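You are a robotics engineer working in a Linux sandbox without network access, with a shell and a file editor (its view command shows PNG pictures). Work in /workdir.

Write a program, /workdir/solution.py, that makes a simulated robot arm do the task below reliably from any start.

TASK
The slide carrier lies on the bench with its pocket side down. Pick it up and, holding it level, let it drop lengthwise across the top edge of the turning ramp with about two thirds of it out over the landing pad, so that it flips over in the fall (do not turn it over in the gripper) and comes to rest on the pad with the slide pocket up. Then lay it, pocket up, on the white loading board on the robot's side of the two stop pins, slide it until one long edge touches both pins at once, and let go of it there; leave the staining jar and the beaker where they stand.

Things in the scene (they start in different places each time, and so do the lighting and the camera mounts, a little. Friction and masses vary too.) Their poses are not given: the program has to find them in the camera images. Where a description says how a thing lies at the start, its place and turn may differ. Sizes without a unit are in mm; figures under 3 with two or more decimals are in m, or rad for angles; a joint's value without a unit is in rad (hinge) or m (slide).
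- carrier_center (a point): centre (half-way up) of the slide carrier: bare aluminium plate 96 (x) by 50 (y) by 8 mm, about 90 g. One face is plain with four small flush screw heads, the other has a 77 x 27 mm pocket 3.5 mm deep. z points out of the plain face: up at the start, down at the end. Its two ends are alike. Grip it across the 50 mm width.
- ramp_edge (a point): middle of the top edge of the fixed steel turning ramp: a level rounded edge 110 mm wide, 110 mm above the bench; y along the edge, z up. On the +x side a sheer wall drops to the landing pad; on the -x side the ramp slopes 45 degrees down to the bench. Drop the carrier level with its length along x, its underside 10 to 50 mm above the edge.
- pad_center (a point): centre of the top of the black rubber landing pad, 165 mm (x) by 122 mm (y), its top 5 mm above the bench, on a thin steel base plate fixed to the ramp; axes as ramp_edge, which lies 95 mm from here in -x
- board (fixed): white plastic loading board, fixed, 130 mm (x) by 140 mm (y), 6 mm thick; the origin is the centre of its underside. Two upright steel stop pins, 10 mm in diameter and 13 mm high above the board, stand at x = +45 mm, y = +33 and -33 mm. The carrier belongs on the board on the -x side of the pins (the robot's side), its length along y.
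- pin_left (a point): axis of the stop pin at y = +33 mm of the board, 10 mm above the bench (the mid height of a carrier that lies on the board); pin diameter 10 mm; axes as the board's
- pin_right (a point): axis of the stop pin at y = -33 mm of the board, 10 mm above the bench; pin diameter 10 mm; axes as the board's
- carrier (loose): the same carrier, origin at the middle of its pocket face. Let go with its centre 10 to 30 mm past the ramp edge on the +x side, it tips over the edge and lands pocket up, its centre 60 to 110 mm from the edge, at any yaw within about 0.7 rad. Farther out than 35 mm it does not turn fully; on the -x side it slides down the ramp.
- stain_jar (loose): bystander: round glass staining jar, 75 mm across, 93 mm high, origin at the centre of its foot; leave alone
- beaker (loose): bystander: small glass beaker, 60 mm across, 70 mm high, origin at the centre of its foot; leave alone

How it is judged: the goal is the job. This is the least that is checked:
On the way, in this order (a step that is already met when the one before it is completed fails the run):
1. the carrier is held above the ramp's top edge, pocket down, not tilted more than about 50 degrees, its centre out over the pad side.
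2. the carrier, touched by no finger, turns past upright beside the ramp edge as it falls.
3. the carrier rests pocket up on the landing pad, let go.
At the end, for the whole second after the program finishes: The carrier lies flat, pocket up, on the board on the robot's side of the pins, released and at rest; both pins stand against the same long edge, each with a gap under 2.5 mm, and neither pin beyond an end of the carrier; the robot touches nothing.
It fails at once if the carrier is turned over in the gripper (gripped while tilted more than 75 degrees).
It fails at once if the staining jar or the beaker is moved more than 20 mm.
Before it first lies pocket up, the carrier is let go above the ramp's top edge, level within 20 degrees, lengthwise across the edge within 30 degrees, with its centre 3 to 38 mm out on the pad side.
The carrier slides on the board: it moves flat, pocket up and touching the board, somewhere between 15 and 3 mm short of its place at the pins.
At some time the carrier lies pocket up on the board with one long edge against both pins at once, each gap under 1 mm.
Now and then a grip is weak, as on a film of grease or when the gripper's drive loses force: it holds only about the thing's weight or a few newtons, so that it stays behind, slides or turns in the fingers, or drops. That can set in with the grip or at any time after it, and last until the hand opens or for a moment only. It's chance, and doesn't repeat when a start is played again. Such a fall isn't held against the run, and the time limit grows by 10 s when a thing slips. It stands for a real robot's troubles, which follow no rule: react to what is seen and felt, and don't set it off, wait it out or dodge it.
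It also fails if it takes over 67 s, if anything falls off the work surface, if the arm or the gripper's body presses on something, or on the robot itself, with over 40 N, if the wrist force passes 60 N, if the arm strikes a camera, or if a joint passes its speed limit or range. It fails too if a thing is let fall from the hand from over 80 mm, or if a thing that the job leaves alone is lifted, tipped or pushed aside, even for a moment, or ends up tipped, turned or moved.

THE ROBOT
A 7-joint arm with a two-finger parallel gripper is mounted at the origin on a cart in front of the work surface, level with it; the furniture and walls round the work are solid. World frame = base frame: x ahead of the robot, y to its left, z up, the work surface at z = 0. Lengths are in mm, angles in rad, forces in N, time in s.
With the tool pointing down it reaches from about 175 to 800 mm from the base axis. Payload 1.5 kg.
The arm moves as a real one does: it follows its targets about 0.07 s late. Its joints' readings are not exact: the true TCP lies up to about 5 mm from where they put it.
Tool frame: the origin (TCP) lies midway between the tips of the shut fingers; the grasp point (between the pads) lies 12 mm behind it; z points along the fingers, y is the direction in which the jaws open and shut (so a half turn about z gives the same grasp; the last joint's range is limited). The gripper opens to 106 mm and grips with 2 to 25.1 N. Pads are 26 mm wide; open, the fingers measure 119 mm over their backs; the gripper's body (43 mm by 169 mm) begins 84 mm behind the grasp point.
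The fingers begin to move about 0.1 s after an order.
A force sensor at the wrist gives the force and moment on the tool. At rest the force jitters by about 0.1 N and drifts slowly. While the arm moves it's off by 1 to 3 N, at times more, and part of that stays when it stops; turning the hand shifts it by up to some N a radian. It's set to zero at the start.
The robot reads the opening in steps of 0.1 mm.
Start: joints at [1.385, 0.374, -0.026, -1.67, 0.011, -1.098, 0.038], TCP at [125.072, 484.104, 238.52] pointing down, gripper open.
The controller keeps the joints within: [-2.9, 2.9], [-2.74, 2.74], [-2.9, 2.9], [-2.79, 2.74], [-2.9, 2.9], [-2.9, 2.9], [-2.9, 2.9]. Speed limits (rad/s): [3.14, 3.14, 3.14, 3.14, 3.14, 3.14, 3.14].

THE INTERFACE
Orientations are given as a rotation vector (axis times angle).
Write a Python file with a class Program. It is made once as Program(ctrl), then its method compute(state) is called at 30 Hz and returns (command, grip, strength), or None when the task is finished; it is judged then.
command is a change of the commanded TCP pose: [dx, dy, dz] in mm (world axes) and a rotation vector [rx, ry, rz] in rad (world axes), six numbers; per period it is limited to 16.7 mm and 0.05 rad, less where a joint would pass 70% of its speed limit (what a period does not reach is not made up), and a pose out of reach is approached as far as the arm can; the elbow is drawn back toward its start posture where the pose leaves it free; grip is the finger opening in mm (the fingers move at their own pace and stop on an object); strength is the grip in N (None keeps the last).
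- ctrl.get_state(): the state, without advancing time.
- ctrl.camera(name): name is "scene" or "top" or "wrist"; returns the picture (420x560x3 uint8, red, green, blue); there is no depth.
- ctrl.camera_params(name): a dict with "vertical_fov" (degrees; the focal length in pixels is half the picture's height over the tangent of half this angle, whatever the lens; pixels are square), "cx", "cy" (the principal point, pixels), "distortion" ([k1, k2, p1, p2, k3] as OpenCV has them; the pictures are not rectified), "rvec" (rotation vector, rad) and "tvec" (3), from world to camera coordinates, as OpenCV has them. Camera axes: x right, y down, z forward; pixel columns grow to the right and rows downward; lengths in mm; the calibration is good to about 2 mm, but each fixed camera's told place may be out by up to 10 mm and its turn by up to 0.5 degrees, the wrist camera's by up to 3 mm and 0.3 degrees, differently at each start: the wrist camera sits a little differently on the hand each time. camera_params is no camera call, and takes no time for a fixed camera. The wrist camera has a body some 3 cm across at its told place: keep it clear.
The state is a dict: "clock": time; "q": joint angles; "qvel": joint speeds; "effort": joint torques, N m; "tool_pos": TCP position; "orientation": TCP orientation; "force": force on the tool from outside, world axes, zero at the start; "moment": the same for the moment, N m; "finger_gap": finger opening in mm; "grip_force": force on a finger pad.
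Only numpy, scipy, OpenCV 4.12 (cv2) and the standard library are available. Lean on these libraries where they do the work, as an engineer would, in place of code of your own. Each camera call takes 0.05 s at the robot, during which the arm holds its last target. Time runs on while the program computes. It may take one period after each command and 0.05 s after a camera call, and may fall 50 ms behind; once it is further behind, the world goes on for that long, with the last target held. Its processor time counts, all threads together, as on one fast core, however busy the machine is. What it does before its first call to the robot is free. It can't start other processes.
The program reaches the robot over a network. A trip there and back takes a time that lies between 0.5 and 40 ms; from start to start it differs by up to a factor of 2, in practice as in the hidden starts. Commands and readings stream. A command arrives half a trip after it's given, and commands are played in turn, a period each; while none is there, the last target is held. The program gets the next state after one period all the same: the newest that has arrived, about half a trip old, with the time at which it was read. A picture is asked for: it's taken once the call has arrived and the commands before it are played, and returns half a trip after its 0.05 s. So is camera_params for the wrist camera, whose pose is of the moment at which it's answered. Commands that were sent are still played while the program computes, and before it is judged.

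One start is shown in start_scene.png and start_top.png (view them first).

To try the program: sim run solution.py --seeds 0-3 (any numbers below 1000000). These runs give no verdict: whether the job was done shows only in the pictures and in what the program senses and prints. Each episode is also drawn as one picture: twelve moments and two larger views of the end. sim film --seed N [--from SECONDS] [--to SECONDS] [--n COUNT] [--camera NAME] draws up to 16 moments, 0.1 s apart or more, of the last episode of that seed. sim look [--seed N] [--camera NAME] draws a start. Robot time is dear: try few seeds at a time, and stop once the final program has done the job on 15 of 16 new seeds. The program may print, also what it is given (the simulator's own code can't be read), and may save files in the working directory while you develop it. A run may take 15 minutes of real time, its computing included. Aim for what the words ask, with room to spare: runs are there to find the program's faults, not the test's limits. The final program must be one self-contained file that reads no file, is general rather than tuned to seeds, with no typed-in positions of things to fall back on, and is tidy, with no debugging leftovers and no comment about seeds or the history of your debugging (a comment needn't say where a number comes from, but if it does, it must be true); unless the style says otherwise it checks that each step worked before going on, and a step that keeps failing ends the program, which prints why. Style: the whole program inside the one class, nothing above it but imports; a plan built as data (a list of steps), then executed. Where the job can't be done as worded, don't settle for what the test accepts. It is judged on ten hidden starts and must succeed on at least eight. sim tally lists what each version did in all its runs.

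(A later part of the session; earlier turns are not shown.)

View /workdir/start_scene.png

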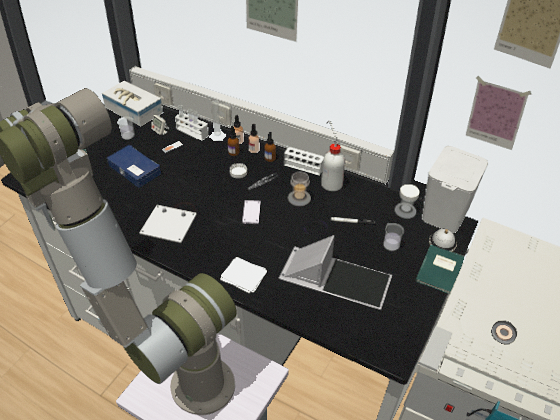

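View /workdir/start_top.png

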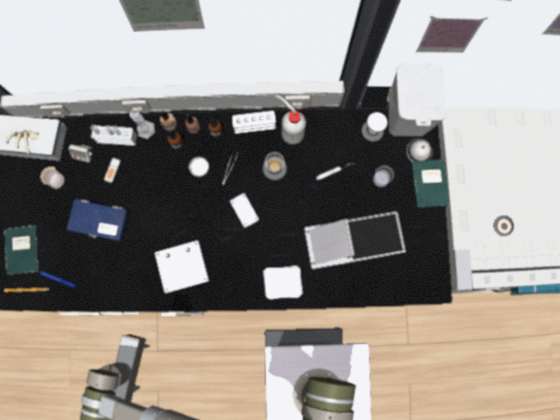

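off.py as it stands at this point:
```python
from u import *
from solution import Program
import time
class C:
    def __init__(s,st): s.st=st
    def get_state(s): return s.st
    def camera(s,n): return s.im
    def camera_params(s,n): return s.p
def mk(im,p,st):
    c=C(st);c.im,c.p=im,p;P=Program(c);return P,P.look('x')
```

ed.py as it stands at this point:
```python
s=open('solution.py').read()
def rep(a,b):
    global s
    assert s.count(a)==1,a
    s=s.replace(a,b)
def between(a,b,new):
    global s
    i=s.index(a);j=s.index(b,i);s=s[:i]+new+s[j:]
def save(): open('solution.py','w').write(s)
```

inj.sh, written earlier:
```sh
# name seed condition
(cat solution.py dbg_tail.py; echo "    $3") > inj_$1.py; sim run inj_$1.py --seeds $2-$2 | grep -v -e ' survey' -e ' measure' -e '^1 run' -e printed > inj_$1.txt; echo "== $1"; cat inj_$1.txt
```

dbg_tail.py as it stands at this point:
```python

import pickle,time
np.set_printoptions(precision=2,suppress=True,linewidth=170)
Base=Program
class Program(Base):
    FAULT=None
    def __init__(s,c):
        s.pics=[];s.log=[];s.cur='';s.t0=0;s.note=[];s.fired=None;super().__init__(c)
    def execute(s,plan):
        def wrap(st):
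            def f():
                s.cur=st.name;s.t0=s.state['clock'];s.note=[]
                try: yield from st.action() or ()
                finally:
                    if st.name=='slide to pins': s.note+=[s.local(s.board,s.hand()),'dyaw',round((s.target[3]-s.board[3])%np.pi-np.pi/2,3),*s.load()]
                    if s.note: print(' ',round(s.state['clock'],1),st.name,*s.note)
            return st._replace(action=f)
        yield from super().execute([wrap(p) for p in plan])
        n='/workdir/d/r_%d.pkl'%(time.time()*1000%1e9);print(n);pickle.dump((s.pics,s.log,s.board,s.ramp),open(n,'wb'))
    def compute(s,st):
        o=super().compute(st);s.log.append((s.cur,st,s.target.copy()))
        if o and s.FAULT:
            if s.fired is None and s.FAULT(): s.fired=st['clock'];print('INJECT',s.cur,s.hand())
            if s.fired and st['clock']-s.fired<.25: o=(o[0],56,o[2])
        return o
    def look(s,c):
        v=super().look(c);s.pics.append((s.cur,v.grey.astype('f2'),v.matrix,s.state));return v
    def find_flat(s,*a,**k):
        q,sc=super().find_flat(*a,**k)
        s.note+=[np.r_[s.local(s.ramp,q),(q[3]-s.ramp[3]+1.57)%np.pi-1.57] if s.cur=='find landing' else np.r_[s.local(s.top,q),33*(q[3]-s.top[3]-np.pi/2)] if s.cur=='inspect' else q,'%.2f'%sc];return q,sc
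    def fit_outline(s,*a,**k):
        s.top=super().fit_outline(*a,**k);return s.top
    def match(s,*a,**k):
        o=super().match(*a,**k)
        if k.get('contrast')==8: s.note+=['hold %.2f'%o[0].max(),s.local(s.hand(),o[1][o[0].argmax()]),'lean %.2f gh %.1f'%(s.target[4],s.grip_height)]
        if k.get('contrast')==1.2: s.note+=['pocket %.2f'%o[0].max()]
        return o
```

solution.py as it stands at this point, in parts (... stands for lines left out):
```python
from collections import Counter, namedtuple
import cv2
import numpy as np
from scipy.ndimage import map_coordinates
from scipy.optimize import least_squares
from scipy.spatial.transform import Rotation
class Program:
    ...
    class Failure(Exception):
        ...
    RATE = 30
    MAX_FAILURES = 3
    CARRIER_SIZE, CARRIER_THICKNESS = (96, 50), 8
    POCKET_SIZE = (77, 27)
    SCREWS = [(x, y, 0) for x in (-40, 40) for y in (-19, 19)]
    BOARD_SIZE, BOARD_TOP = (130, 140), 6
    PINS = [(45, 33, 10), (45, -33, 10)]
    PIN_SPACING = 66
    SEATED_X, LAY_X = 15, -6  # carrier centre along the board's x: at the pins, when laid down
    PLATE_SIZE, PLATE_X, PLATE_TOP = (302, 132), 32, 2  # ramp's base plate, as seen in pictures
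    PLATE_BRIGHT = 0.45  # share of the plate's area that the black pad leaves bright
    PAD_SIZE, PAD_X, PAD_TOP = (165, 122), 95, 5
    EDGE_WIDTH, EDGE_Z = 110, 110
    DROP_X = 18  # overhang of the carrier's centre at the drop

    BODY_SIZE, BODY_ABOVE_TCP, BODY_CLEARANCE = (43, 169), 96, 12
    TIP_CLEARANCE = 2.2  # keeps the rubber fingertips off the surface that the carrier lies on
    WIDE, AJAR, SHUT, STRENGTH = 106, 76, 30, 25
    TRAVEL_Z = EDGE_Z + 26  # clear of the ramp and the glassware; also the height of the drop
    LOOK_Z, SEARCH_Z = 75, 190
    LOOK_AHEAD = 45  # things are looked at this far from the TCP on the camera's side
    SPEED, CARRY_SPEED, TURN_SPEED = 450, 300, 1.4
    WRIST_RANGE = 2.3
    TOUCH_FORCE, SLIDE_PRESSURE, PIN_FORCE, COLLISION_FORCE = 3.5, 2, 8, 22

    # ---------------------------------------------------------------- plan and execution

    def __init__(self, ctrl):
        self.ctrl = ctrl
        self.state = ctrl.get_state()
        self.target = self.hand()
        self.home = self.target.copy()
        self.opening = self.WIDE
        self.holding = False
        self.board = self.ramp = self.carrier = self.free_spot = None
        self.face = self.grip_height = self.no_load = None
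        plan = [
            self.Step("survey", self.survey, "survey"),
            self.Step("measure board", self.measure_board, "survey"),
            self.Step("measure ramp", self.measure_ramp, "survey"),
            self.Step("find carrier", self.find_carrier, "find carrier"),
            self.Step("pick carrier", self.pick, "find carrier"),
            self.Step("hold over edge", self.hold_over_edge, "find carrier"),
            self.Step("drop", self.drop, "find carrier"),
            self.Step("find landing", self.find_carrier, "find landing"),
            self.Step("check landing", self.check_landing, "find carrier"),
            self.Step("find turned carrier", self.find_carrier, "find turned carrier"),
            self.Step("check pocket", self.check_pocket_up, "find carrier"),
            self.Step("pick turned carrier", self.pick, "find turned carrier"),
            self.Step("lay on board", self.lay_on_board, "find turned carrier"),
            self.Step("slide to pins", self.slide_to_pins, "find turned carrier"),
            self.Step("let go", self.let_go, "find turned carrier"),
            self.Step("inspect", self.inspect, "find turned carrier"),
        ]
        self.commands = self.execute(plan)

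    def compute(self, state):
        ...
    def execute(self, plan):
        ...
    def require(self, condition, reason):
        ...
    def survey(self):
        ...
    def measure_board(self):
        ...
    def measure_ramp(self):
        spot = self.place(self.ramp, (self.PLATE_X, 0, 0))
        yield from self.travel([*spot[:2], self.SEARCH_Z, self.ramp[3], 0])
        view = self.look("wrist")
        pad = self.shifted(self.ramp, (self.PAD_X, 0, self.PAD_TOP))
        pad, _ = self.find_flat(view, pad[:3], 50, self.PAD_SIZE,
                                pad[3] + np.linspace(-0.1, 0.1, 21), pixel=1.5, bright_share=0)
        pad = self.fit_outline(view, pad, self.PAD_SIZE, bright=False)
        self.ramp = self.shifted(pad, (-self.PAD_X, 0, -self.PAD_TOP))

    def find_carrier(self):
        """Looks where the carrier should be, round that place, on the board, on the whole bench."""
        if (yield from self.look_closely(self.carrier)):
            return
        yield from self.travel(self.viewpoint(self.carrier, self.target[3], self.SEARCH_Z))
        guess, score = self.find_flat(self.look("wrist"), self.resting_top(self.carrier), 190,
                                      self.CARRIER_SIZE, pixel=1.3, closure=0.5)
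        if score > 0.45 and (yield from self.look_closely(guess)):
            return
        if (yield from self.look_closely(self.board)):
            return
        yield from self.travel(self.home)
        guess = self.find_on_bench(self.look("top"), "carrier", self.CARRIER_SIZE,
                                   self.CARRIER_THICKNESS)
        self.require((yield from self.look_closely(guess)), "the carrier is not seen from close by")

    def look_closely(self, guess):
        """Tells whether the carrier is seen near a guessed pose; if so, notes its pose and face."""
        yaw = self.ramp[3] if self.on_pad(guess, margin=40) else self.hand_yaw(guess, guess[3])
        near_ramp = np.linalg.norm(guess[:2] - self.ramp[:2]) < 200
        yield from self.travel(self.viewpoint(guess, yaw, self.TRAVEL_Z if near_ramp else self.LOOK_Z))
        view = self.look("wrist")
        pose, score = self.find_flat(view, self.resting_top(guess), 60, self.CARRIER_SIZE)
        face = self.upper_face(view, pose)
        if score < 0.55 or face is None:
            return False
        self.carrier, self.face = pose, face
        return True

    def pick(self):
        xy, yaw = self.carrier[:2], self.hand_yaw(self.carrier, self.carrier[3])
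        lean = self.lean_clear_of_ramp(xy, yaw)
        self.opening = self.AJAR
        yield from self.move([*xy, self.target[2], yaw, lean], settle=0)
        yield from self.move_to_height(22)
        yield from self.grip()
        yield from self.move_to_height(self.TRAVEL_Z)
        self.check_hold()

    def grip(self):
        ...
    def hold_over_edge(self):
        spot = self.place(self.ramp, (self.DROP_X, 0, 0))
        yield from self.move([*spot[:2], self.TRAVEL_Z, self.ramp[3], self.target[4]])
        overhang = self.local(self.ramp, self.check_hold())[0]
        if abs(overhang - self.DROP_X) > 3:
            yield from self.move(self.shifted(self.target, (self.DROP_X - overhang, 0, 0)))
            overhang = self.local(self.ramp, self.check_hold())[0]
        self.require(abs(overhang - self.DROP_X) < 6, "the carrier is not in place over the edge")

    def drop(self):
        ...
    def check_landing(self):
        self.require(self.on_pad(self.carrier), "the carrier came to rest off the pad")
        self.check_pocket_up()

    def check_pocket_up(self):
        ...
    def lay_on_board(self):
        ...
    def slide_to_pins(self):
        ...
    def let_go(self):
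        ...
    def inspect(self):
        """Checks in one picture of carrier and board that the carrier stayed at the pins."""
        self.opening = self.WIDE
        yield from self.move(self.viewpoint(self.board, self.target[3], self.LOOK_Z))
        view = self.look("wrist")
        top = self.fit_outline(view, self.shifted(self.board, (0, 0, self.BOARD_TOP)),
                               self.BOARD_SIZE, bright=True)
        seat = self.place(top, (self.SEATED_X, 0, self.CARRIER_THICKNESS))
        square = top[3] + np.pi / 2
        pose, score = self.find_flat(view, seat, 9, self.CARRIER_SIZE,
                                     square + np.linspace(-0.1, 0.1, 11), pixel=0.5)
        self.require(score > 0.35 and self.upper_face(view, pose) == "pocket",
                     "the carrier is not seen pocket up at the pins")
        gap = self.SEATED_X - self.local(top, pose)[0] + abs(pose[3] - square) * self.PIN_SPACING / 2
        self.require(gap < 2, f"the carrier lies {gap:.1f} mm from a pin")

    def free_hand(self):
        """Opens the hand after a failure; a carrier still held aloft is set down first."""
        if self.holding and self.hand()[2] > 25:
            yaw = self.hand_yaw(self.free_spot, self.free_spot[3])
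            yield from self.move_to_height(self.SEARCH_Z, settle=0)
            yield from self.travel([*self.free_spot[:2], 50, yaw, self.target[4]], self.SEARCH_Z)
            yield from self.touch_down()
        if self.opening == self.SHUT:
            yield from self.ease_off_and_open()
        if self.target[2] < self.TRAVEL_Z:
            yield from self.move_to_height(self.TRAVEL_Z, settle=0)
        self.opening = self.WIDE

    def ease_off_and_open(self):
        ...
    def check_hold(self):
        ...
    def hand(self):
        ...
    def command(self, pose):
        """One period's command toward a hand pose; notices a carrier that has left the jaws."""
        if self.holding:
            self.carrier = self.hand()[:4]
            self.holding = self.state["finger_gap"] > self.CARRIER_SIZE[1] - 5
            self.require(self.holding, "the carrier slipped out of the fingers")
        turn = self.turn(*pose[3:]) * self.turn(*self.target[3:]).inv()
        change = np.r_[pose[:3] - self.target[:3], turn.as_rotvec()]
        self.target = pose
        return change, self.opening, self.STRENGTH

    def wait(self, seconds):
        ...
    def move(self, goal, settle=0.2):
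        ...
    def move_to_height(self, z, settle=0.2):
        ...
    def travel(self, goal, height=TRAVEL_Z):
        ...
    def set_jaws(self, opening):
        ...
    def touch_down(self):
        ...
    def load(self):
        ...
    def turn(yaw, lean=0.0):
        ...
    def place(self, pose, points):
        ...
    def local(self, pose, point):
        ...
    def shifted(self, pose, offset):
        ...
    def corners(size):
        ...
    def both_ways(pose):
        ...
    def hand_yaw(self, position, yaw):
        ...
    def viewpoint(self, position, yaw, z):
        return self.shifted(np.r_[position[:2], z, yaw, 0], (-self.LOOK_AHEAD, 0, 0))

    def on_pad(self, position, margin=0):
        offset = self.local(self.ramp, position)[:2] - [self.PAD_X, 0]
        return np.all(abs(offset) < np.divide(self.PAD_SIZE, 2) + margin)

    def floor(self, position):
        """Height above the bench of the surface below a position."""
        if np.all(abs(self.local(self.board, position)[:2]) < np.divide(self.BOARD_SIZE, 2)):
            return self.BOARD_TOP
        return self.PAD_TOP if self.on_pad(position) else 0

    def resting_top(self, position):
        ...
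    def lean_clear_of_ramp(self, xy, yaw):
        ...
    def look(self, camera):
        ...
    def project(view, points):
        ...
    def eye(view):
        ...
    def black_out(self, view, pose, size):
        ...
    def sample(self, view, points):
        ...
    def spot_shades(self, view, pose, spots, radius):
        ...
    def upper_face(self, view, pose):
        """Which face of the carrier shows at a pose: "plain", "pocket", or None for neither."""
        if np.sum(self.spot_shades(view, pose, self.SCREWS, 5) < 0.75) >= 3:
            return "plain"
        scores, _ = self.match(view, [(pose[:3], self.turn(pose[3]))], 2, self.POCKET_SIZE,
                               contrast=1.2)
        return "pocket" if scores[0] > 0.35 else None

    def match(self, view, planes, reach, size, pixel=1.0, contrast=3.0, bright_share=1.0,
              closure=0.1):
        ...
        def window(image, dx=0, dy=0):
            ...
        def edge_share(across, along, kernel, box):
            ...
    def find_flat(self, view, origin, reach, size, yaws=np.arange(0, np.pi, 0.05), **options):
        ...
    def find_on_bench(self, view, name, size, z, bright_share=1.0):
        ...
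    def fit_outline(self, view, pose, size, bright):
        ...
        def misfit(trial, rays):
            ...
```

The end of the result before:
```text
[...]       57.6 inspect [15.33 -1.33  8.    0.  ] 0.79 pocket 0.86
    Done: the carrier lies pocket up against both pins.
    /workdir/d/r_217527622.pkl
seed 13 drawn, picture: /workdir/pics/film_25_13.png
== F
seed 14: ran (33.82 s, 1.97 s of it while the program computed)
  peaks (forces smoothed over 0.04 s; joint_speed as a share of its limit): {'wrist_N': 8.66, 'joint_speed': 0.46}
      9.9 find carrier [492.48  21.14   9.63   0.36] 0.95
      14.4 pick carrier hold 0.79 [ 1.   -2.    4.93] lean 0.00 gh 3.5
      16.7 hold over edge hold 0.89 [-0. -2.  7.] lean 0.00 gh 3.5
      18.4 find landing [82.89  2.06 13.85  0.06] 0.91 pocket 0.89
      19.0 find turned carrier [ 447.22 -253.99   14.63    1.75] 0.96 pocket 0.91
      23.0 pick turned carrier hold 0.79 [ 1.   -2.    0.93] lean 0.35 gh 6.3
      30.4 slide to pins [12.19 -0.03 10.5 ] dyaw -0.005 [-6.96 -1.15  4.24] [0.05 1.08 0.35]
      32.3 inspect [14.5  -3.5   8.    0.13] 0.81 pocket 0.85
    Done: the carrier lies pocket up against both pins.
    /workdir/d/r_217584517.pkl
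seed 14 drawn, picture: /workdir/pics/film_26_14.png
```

```bash
cd /workdir; sim film --seed 12 --from 17.3 --to 18.1 --n 8 --camera wrist; cp pics/$(ls -t pics | head -1) m2.png; python3 -c "
from off import *
o=[]
for f,t in (('d/r_217307153.pkl',16.1),('d/r_217444162.pkl',28.5),('d/r_217527622.pkl',24.7)):
  pics,log,B,M=pickle.load(open(f,'rb'))
  o.append(np.hstack([p[1].astype('u1') for p in pics if p[3]['clock']>t][:3]))
cv2.imwrite('m.png',np.vstack(o))"
```

View /workdir/m.png

View /workdir/m2.png

```text
picture: /workdir/pics/part_1_12.png
```

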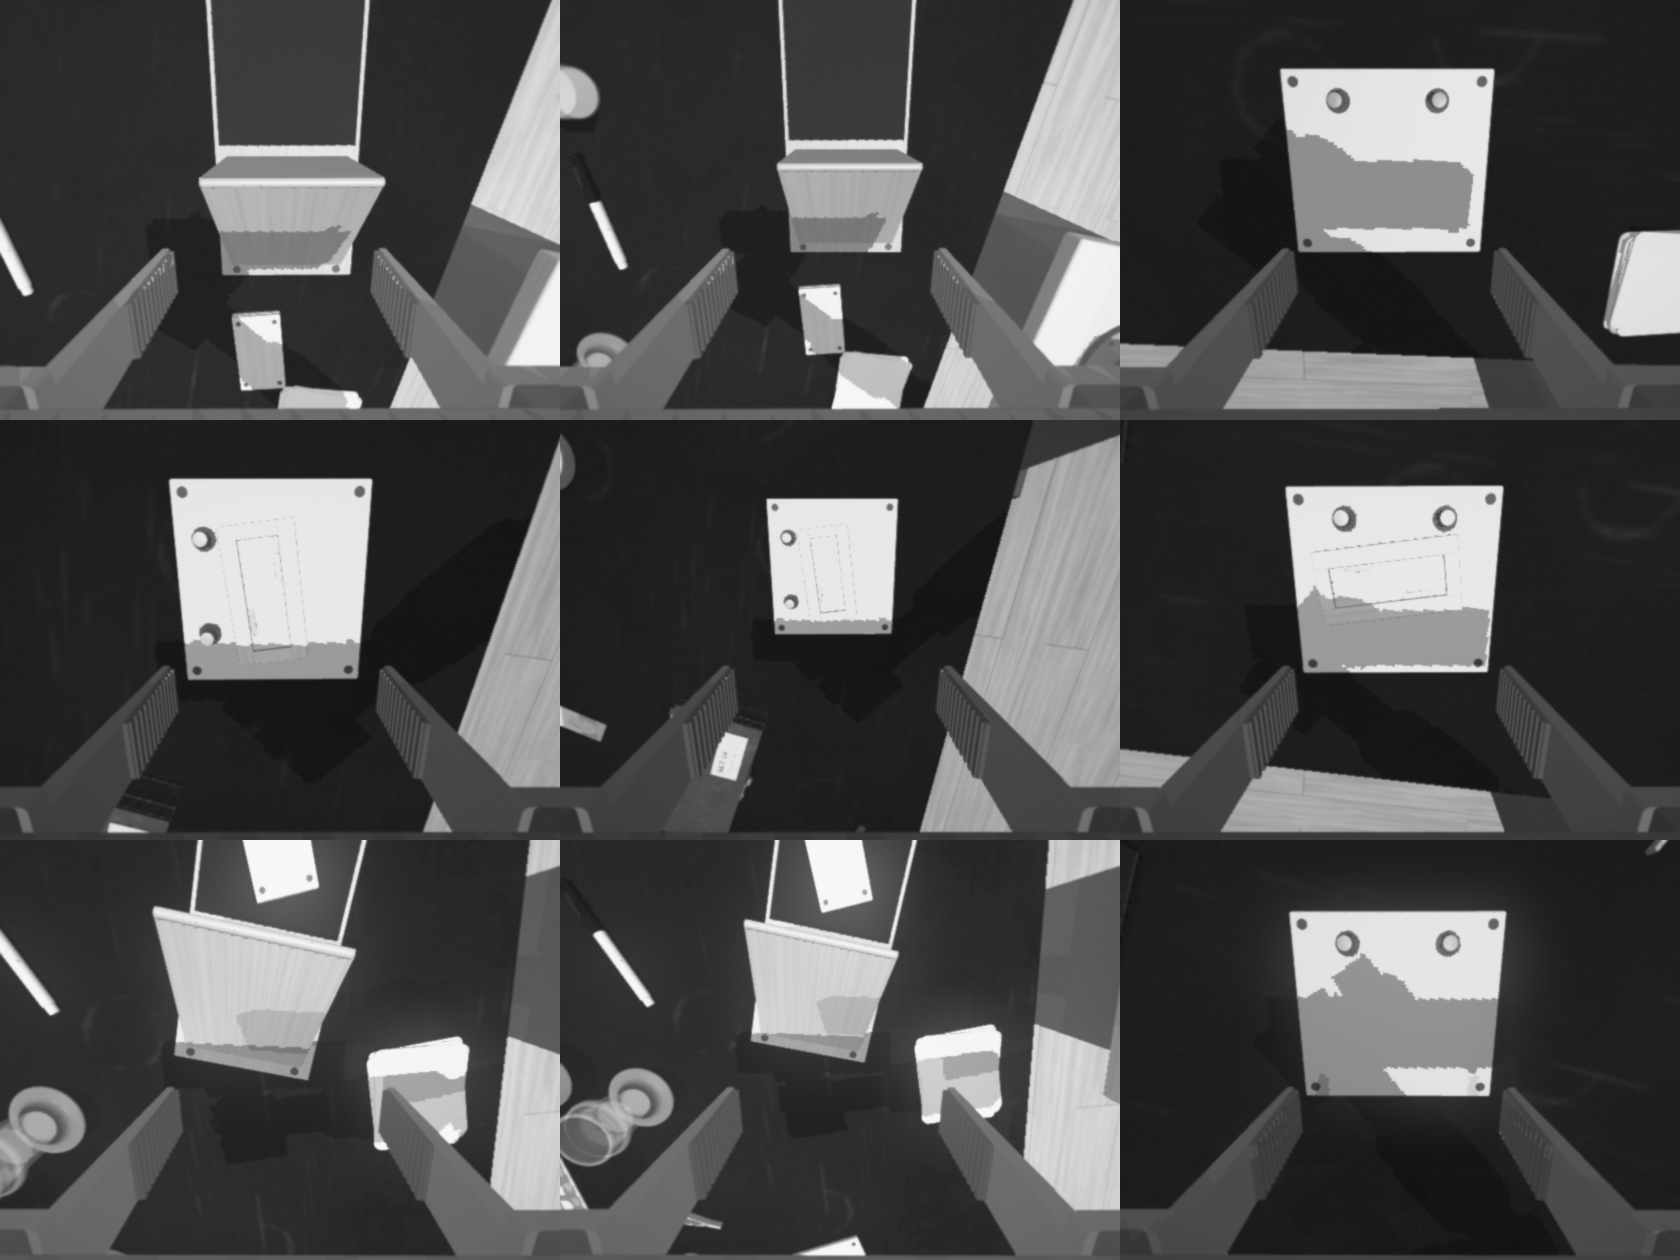

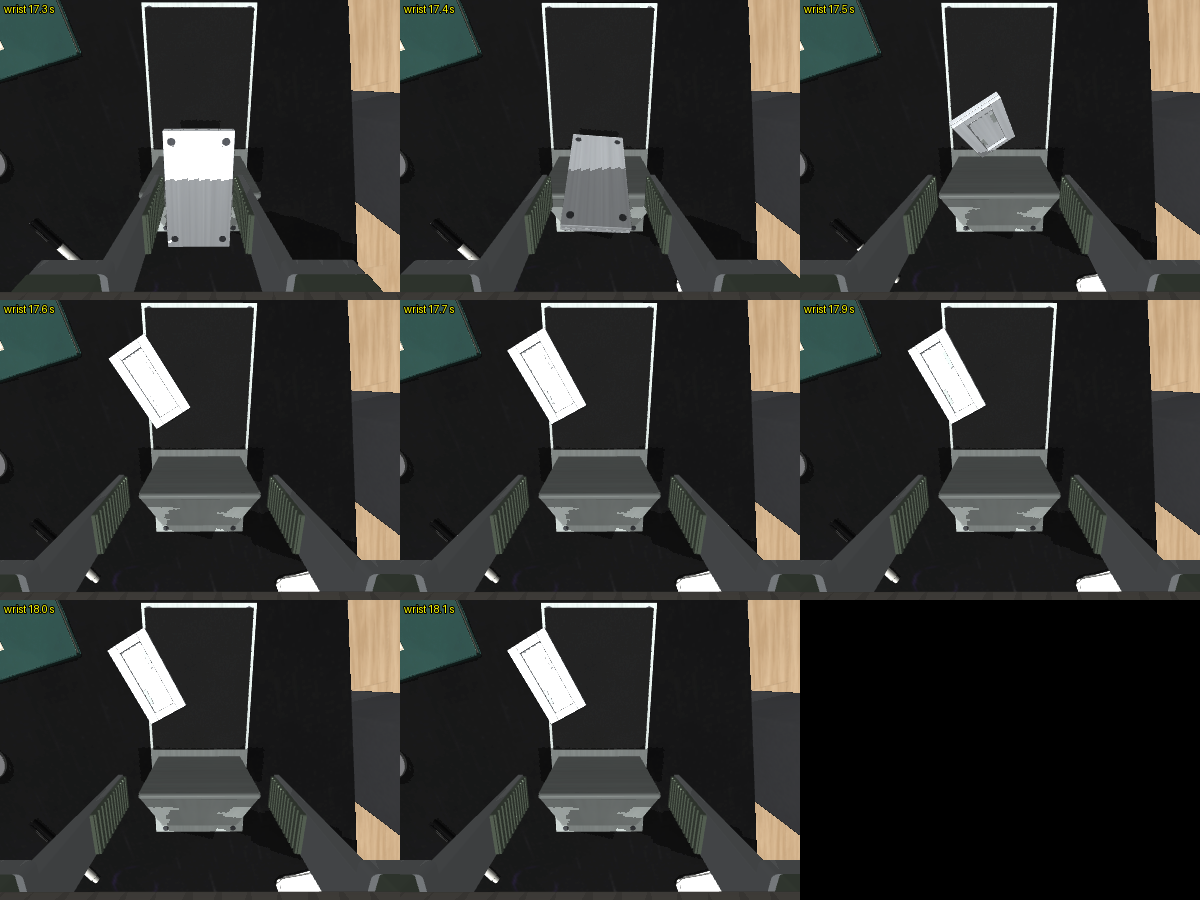

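```bash
cd /workdir; python3 - <<'E'
from ed import *
between('    def find_carrier','    def pick','''    def find_carrier(self):
        """Looks where the carrier should be, round that place, on the board, then everywhere."""
        if (yield from self.look_closely(self.carrier)):
            return
        above = np.r_[self.carrier[:2], self.SEARCH_Z, self.target[3], 0]
        yield from self.travel(self.shifted(above, (self.LOOK_AHEAD, 0, 0)))
        guess, score = self.find_flat(self.look("wrist"), self.resting_top(self.carrier), 290,
                                      self.CARRIER_SIZE, pixel=1.8, closure=0.5)
        if score > 0.45 and (yield from self.look_closely(guess)):
            return
        if (yield from self.look_closely(self.board)):
            return
        yield from self.travel(self.home)
        guess = self.find_on_bench(self.look("top"), "carrier", self.CARRIER_SIZE,
                                   self.CARRIER_THICKNESS)
        self.require((yield from self.look_closely(guess)), "the carrier is not seen from close by")

    def look_closely(self, guess):
        """Tells whether the carrier is seen near a guessed pose; if so, notes its pose and face."""
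        yaw = self.ramp[3] if self.on_pad(guess, margin=40) else self.hand_yaw(guess, guess[3])
        near_ramp = np.linalg.norm(guess[:2] - self.ramp[:2]) < 200
        height = self.TRAVEL_Z if near_ramp else self.LOOK_Z
        yield from self.travel(self.viewpoint(guess, yaw, height))
        view = self.look("wrist")
        faint = dict(contrast=self.FAINT_CONTRAST, closure=0.5)
        for size, options in ((self.CARRIER_SIZE, {}), (self.CARRIER_SIZE, faint),
                              (self.POCKET_SIZE, faint)):
            pose, score = self.find_flat(view, self.resting_top(guess), 70, size, **options)
            face = self.upper_face(view, pose)
            if score > 0.55 and face:
                self.carrier, self.face = pose, face
                return True
        return False

''')
rep('contrast=1.2)\n        return "pocket" if scores[0] > 0.35','contrast=self.FAINT_CONTRAST)\n        return "pocket" if scores[0] > 0.45')
rep('    SPEED, CARRY','    FAINT_CONTRAST = 0.9  # of aluminium against aluminium or against the white board\n    SPEED, CARRY')
rep('LOOK_Z, SEARCH_Z = 75, 190','LOOK_Z, HIGH_Z, SEARCH_Z = 75, 190, 270')
rep('[*spot[:2], self.SEARCH_Z, self.ramp[3], 0]','[*spot[:2], self.HIGH_Z, self.ramp[3], 0]')
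rep('move_to_height(self.SEARCH_Z','move_to_height(self.HIGH_Z')
rep('self.target[4]], self.SEARCH_Z)','self.target[4]], self.HIGH_Z)')
rep('self.require(self.on_pad(self.carrier), "the carrier came to rest off the pad")','self.require(self.on_pad(self.carrier, margin=-15), "the carrier is not well on the pad")')
rep('return change, self.opening, self.STRENGTH','return change, self.opening, self.strength')
rep('''        self.opening = self.WIDE
        self.holding = False''','''        self.opening, self.strength = self.WIDE, self.STRENGTH
        self.holding = False''')
save()
E
sed -i "s/k.get('contrast')==1.2/a[2]==2/" dbg_tail.py
cat > t4.py <<'E'
from off import *
for f in sorted(glob.glob('d/r_*')):
  pics,log,B,M=pickle.load(open(f,'rb'));print(f)
  for n,g,m,st in pics:
    if (n.startswith('find') or n in('inspect','measure board')) and st['tool_pos'][2]<150:
        P=Program(C(st));v=P.View(g.astype('f4'),m);P.look=lambda c:v;P.travel=lambda *a:iter(());P.ramp=M;P.board=B;sc=[]
        ff=P.find_flat
        def F(*a,**k):
            o=ff(*a,**k);sc.append('%.2f/%.2f'%(o[1],P.match(v,[(o[0][:3],P.turn(o[0][3]))],2,(77,27),contrast=.9)[0][0]));return o
        P.find_flat=F;list(P.look_closely(P.shifted(P.hand(),(45,0,0))))
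        if len(sc)>1 or float(sc[0][:4])<.8: print('  ',n,round(st['clock'],1),P.face,sc)
E
python3 t4.py
cat > exp.py <<'E'
    def execute(s,plan):
        for p in plan[:4]: yield from p.action()
        while s.state['clock']<60:
            yield from s.pick();yield from s.hold_over_edge()
            yield from s.move_to_height(110+H+3.4,.1)
            s.strength=G;yield from s.wait(.25)
            yield from s.drop();s.strength=25;yield from s.find_carrier()
            print('  ',s.face,s.local(s.ramp,s.carrier)[:2],round((s.carrier[3]-s.ramp[3]+1.57)%np.pi-1.57,2))
E
for v in "16,25" "16,5"; do (cat solution.py dbg_tail.py exp.py; echo "H,G=$v") > e.py; echo $v; sim run e.py --seeds 12-12 | grep -v drawn;  done
```

```text
d/r_216867622.pkl
   measure board 3.1 None ['0.45/0.02', '0.25/0.02', '0.30/0.48']
   inspect 30.8 pocket ['0.76/0.95']
d/r_216873223.pkl
   measure board 3.0 None ['0.45/0.00', '0.25/0.00', '0.28/0.48']
d/r_216881567.pkl
   measure board 3.6 None ['0.48/0.02', '0.28/0.02', '0.30/0.32']
d/r_216902544.pkl
   measure board 3.5 None ['0.45/0.06', '0.25/0.06', '0.29/0.38']
   measure board 14.5 None ['0.45/0.04', '0.28/0.00', '0.31/0.40']
   measure board 25.5 None ['0.45/0.13', '0.25/0.13', '0.31/0.38']
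d/r_217142044.pkl
   measure board 3.5 None ['0.48/0.00', '0.27/0.00', '0.29/0.37']
d/r_217186021.pkl
   measure board 3.5 None ['0.48/0.02', '0.28/0.02', '0.29/0.32']
d/r_217186514.pkl
   measure board 2.6 None ['0.54/0.02', '0.30/0.02', '0.26/0.47']
   inspect 33.0 pocket ['0.64/0.01', '0.40/0.98', '0.97/0.98']
d/r_217187951.pkl
   measure board 3.1 None ['0.46/0.04', '0.29/0.09', '0.29/0.53']
   inspect 32.2 pocket ['0.74/0.96']
d/r_217191087.pkl
   measure board 3.3 None ['0.50/0.02', '0.28/0.02', '0.25/0.45']
   inspect 32.9 pocket ['0.72/0.95']
d/r_217307153.pkl
   measure board 4.3 None ['0.61/0.06', '0.34/0.06', '0.26/0.49']
   find carrier 17.6 pocket ['0.54/0.47', '0.52/0.49', '0.55/0.56']
   find carrier 21.1 None ['0.52/0.20', '0.29/0.20', '0.26/0.47']
d/r_217371334.pkl
   measure board 3.6 None ['0.45/0.00', '0.25/0.00', '0.25/0.45']
   inspect 37.9 pocket ['0.77/0.88']
d/r_217444162.pkl
   measure board 3.4 None ['0.58/0.00', '0.32/0.00', '0.26/0.47']
   find turned carrier 31.0 pocket ['0.48/0.05', '0.56/0.93']
   find turned carrier 34.9 pocket ['0.53/0.09', '0.52/0.92', '0.94/0.95']
   find turned carrier 39.4 pocket ['0.62/0.93']
d/r_217527622.pkl
   measure board 3.3 None ['0.54/0.05', '0.28/0.11', '0.30/0.49']
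   find turned carrier 26.1 pocket ['0.51/0.38', '0.73/0.30', '0.60/0.62']
   find turned carrier 30.0 None ['0.49/0.11', '0.30/0.04', '0.26/0.46']
   inspect 57.6 pocket ['0.76/0.85']
d/r_217584517.pkl
   measure board 3.5 None ['0.48/0.02', '0.28/0.03', '0.26/0.46']
16,25
seed 12: ran (66.43 s, 2.59 s of it while the program computed)
  peaks (forces smoothed over 0.04 s; joint_speed as a share of its limit): {'wrist_N': 8.76, 'joint_speed': 0.4}
  printed:
       pocket [ 85.59 -13.25] -0.31
       plain [83.95 -3.01] -0.1
       pocket [93.84 18.  ] 0.28
       plain [83.18  6.06] 0.14
       pocket [ 99.45 -14.49] -0.14
       plain [83.14 -5.43] -0.13
       pocket [ 94.   -29.38] -0.31
1 run
16,5
seed 12: ran (66.04 s, 2.07 s of it while the program computed)
  peaks (forces smoothed over 0.04 s; joint_speed as a share of its limit): {'wrist_N': 8.77, 'joint_speed': 0.45}
  printed:
       pocket [ 95.89 -12.46] -0.29
       plain [81.05  6.8 ] 0.04
       pocket [93.16 -7.71] -0.06
       plain [81.91  6.84] 0.04
       pocket [87.42 -4.64] -0.05
       plain [89.78 24.67] 0.45
       pocket [86.98 -9.46] 0.08
1 run
```

```bash
cd /workdir; python3 - <<'E'
from ed import *
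rep('return change, self.opening, self.strength','return change, self.opening, self.STRENGTH')
rep('self.opening, self.strength = self.WIDE, self.STRENGTH','self.opening = self.WIDE')
between('        faint = dict(','            pose, score = self.find_flat(view, self.resting_top(guess)','''        searches = [(self.CARRIER_SIZE, {})]
        if np.linalg.norm(guess[:2] - self.board[:2]) < 130:
            faint = dict(contrast=self.FAINT_CONTRAST, closure=0.5)
            searches += [(self.CARRIER_SIZE, faint), (self.POCKET_SIZE, faint)]
        for size, options in searches:
''')
rep('if score > 0.55 and face:','if score > 0.55 and face and not self.under_slope(pose):')
rep('''    def floor(self''','''    def under_slope(self, position):
        x, y, _ = self.local(self.ramp, position)
        return -self.EDGE_Z < x < 20 and abs(y) < self.EDGE_WIDTH / 2

    def floor(self''')
rep('''        yield from self.move([*spot[:2], self.TRAVEL_Z, self.ramp[3], self.target[4]])''','''        height = self.EDGE_Z + self.DROP_HEIGHT + self.grip_height
        yield from self.move([*spot[:2], height, self.ramp[3], self.target[4]])''')
rep("DROP_X = 18  # overhang of the carrier's centre at the drop","DROP_X, DROP_HEIGHT = 18, 20  # the carrier's centre past the edge, its underside above it")
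rep("; also the height of the drop","")
save()
E
bash inj.sh B 10 "def FAULT(s): return s.cur=='hold over edge' and s.local(s.ramp,s.hand())[0]>-90"
bash inj.sh E 13 "def FAULT(s): return s.cur=='lay on board' and s.local(s.ramp,s.hand())[0]<55"
bash inj.sh T 15 "def lean_clear_of_ramp(s,xy,yaw): return 0 if s.fired else .4
    def check_hold(s):
        return np.zeros(3) if not s.fired else super().check_hold()
    def hold_over_edge(s):
        if not s.fired:
            s.fired=1;yield from s.move([*s.target[:2],150,s.target[3],0])
        yield from super().hold_over_edge()"
bash inj.sh S 16 "def FAULT(s): return s.cur=='slide to pins' and s.local(s.board,s.hand())[0]>5"
```

```text
== B
seed 10: ran (57.28 s, 3.36 s of it while the program computed)
  peaks (forces smoothed over 0.04 s; joint_speed as a share of its limit): {'wrist_N': 8.37, 'joint_speed': 0.41}
      9.6 find carrier [550.7   80.     7.65   2.79] 0.99
      14.1 pick carrier hold 0.95 [0. 1. 5.] lean 0.00 gh 3.5
    INJECT hold over edge [ 488.96 -103.66  135.21   -0.96   -0.  ]
    15.7 s: 'hold over edge' failed: the carrier slipped out of the fingers
      20.6 find carrier [ 393.4  -148.83   11.08    1.76] 0.50 pocket 0.47 [425.28   5.92  13.65   2.88] 0.67 [423.07  15.98   7.65   2.83] 0.88
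    24.3 s: 'pick carrier' failed: the carrier slipped out of the fingers
      26.8 find carrier [424.37  16.46   7.65   2.84] 0.87
    30.6 s: 'pick carrier' failed: the carrier slipped out of the fingers
      33.1 find carrier [437.01  28.03   7.65   0.01] 0.89
      37.6 pick carrier hold 0.88 [-1.  1.  5.] lean 0.00 gh 3.5
      39.4 hold over edge hold 0.84 [0. 0. 7.] lean 0.00 gh 3.5
      41.3 find landing [85.41 -2.21 18.14 -0.08] 0.89 pocket 0.91
      41.8 find turned carrier [ 459.38 -288.41   16.65    1.7 ] 0.94 pocket 0.87
      46.1 pick turned carrier hold 0.98 [0. 1. 5.] lean 0.00 gh 3.3
      53.8 slide to pins [15.8  -0.34  8.92] dyaw 0.0 [-6.66 -0.04  4.74] [0.03 1.23 0.01]
      55.8 inspect [14.75 -4.5   8.    0.13] 0.90 pocket 0.97
    Done: the carrier lies pocket up against both pins.
    /workdir/d/r_218622138.pkl
seed 10 drawn, picture: /workdir/pics/film_29_10.png
== E
seed 13: ran (52.35 s, 2.69 s of it while the program computed)
  peaks (forces smoothed over 0.04 s; joint_speed as a share of its limit): {'wrist_N': 9.71, 'joint_speed': 0.43}
      10.9 find carrier [514.85 165.82  10.29   2.9 ] 0.95
      15.3 pick carrier hold 0.86 [-2. -3.  7.] lean 0.00 gh 3.5
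      17.5 hold over edge hold 0.84 [-2. -3.  7.] lean 0.00 gh 3.5
      19.3 find landing [102.09  27.3   16.64   0.71] 0.86 pocket 0.90
      19.9 find turned carrier [ 474.   -168.24   19.29    1.98] 0.84 pocket 0.85
      24.7 pick turned carrier hold 0.82 [-1. -2.  7.] lean 0.00 gh 3.2
    INJECT lay on board [ 479.77 -120.3   136.24   -1.17   -0.  ]
    25.9 s: 'lay on board' failed: the carrier slipped out of the fingers
      29.5 find turned carrier [521.22  18.32  11.89   2.84] 0.45 pocket 0.36 [ 482.05 -146.21   14.29    1.49] 0.89 [ 482.4  -141.22   15.29    1.5 ] 0.90
    29.5 s: 'check pocket' failed: the carrier lies pocket down
      30.0 find carrier [ 483.4  -141.28   15.29    1.52] 0.86
      34.4 pick carrier hold 0.92 [ 1. -2.  9.] lean 0.00 gh 3.0
      35.1 hold over edge hold 0.85 [ 1. -3.  9.] lean 0.00 gh 3.0
      36.9 find landing [112.05 -14.22  13.64  -0.09] 0.99 pocket 0.91
      37.5 find turned carrier [ 431.57 -165.76   15.29    1.18] 0.92 pocket 0.88
      41.9 pick turned carrier hold 0.87 [-2. -2.  7.] lean 0.00 gh 3.3
      49.0 slide to pins [11.78 -0.63  6.99] dyaw 0.002 [-6.76 -1.9   5.32] [-0.35  1.2   0.04]
      50.9 inspect [15.   -1.    8.    0.13] 0.83 pocket 0.91
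    Done: the carrier lies pocket up against both pins.
    /workdir/d/r_218692979.pkl
seed 13 drawn, picture: /workdir/pics/film_30_13.png
== T
seed 15: ran (50.55 s, 1.88 s of it while the program computed)
  peaks (forces smoothed over 0.04 s; joint_speed as a share of its limit): {'wrist_N': 9.05, 'joint_speed': 0.56}
      9.7 find carrier [620.02 224.32  10.67   2.69] 0.99
      17.1 hold over edge hold 0.26 [-5.99  2.    0.58] lean 0.00 gh 7.1
    17.1 s: 'hold over edge' failed: the carrier has turned or slid in the fingers
      25.3 find carrier [617.77 233.61  10.67   2.68] 0.89
      29.8 pick carrier hold 0.92 [-0.  2.  9.] lean 0.00 gh 3.3
      32.4 hold over edge hold 0.86 [-0.  2.  9.] lean 0.00 gh 3.3
      34.2 find landing [86.82  0.63 15.93 -0.07] 0.89 pocket 0.75
      34.8 find turned carrier [ 439.45 -241.41   15.67    1.4 ] 0.87 pocket 0.86
      39.1 pick turned carrier hold 0.91 [1. 3. 9.] lean 0.00 gh 3.3
      47.1 slide to pins [16.94 -0.63  6.18] dyaw 0.002 [-6.69 -1.47  4.82] [-0.21  1.29  0.04]
      49.1 inspect [14.5 -3.5  8.   0. ] 0.67 pocket 0.92
    Done: the carrier lies pocket up against both pins.
    /workdir/d/r_218768076.pkl
seed 15 drawn, picture: /workdir/pics/film_31_15.png
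== S
seed 16: ran (42.87 s, 1.69 s of it while the program computed)
  peaks (forces smoothed over 0.04 s; joint_speed as a share of its limit): {'wrist_N': 8.69, 'joint_speed': 0.42}
      9.0 find carrier [514.26 182.67  10.37   2.99] 0.99
      13.5 pick carrier hold 0.87 [-1.  0.  7.] lean 0.00 gh 3.3
      15.4 hold over edge hold 0.86 [0. 0. 9.] lean 0.00 gh 3.3
      17.3 find landing [95.    0.   14.05 -0.15] 0.92 pocket 0.92
      17.6 find turned carrier [ 574.57 -189.71   16.7     1.62] 0.83 pocket 0.88
      22.0 pick turned carrier hold 0.92 [0. 0. 9.] lean 0.00 gh 3.4
    INJECT slide to pins [478.8  418.79   9.75  -1.36  -0.  ]
      28.4 slide to pins [ 7.26 -0.54  6.38] dyaw 0.0 [-0.03  0.46  1.27] [-0.    0.01  0.  ]
    28.4 s: 'slide to pins' failed: the grip gave way
      30.9 find turned carrier [482.48 419.04  20.37   1.78] 0.86 pocket 0.98
      34.9 pick turned carrier hold 0.81 [-2.    0.    5.14] lean 0.00 gh 3.5
      39.5 slide to pins [13.87 -0.51  6.29] dyaw 0.003 [-6.44 -2.08  4.44] [-0.35  1.2   0.03]
      41.4 inspect [15.  -4.5  8.   0. ] 0.75 pocket 0.94
    Done: the carrier lies pocket up against both pins.
    /workdir/d/r_218821722.pkl
seed 16 drawn, picture: /workdir/pics/film_32_16.png
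```

```bash
cd /workdir; sim film --seed 10 --from 21.5 --to 31.3 --n 12 --camera wrist; cp pics/$(ls -t pics | head -1) m.png; python3 -c "
from off import *
pics,log,B,M=pickle.load(open('d/r_218622138.pkl','rb'))
for l in log[::4]:
  if 22.3<l[1]['clock']<24.4 or 29<l[1]['clock']<30.7: print(round(l[1]['clock'],1),l[1]['tool_pos'],l[1]['force'],l[1]['finger_gap'],round(l[1]['grip_force'],1))"
```

View /workdir/m.png

```text
picture: /workdir/pics/part_2_10.png
22.4 [424.125  15.754  13.252] [0.301 0.314 0.128] 75.99000000000001 0.0
22.5 [424.146  15.753  10.822] [ 0.626 -0.063 -0.447] 75.99000000000001 0.0
22.7 [424.149  15.755   8.411] [ 0.552  0.127 -0.063] 75.99000000000001 0.0
22.8 [424.16   15.759   6.013] [0.325 0.345 0.024] 75.99000000000001 0.0
22.9 [424.076  15.737   4.434] [ 0.13   0.163 -0.095] 75.99000000000001 0.0
23.1 [424.192  15.755   3.329] [0.488 0.297 0.418] 75.99000000000001 0.0
23.2 [424.178  15.752   2.122] [0.301 0.203 0.093] 75.99000000000001 0.0
23.3 [424.229  15.735   1.231] [-0.053  0.162  3.418] 75.99000000000001 1.6
23.5 [424.21   15.731   1.216] [-0.797  0.817  5.757] 75.99000000000001 2.8
23.6 [424.142  15.752   1.29 ] [ 0.612 -0.065  0.327] 75.99000000000001 0.1
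23.7 [424.329  15.717   3.146] [0.769 0.188 0.068] 75.99000000000001 0.0
23.9 [424.006  15.697   3.27 ] [ 0.524  0.101 -0.263] 69.87 0.0
24.0 [424.24   14.889   3.541] [ 0.493 -0.836 -0.761] 49.674 24.9
24.1 [424.027  14.942   3.627] [ 0.432 -1.637 -1.226] 49.674 24.9
24.3 [421.796  15.54    8.577] [ 1.185 -0.528  1.117] 47.022 2.8
29.1 [425.406  16.373   5.471] [ 0.485 -0.341 -0.64 ] 75.99000000000001 0.0
29.2 [425.463  16.308   4.201] [ 0.24   0.22  -0.028] 75.99000000000001 0.0
29.4 [425.549  16.27    3.048] [0.316 0.069 0.159] 75.99000000000001 0.0
29.5 [425.557  16.259   1.836] [0.714 0.25  0.295] 75.99000000000001 0.0
29.6 [425.446  16.23    1.242] [-0.786  0.935  6.06 ] 75.99000000000001 3.0
29.8 [425.426  16.228   1.243] [-0.809  0.824  7.739] 75.99000000000001 3.8
29.9 [424.957  16.281   1.531] [-0.039  0.56  -0.598] 75.99000000000001 0.0
30.1 [424.825  16.109   2.812] [0.64  0.026 0.574] 75.99000000000001 0.0
30.2 [424.504  16.064   2.958] [ 0.688  0.187 -0.183] 63.852000000000004 0.0
30.3 [424.739  15.113   3.28 ] [ 0.734 -1.101 -0.692] 49.674 25.5
30.4 [424.595  15.083   3.474] [ 0.347 -2.821 -1.432] 49.776 15.1
30.6 [423.008  16.03   13.528] [ 0.935  0.426 -2.106] 38.556 0.0
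```

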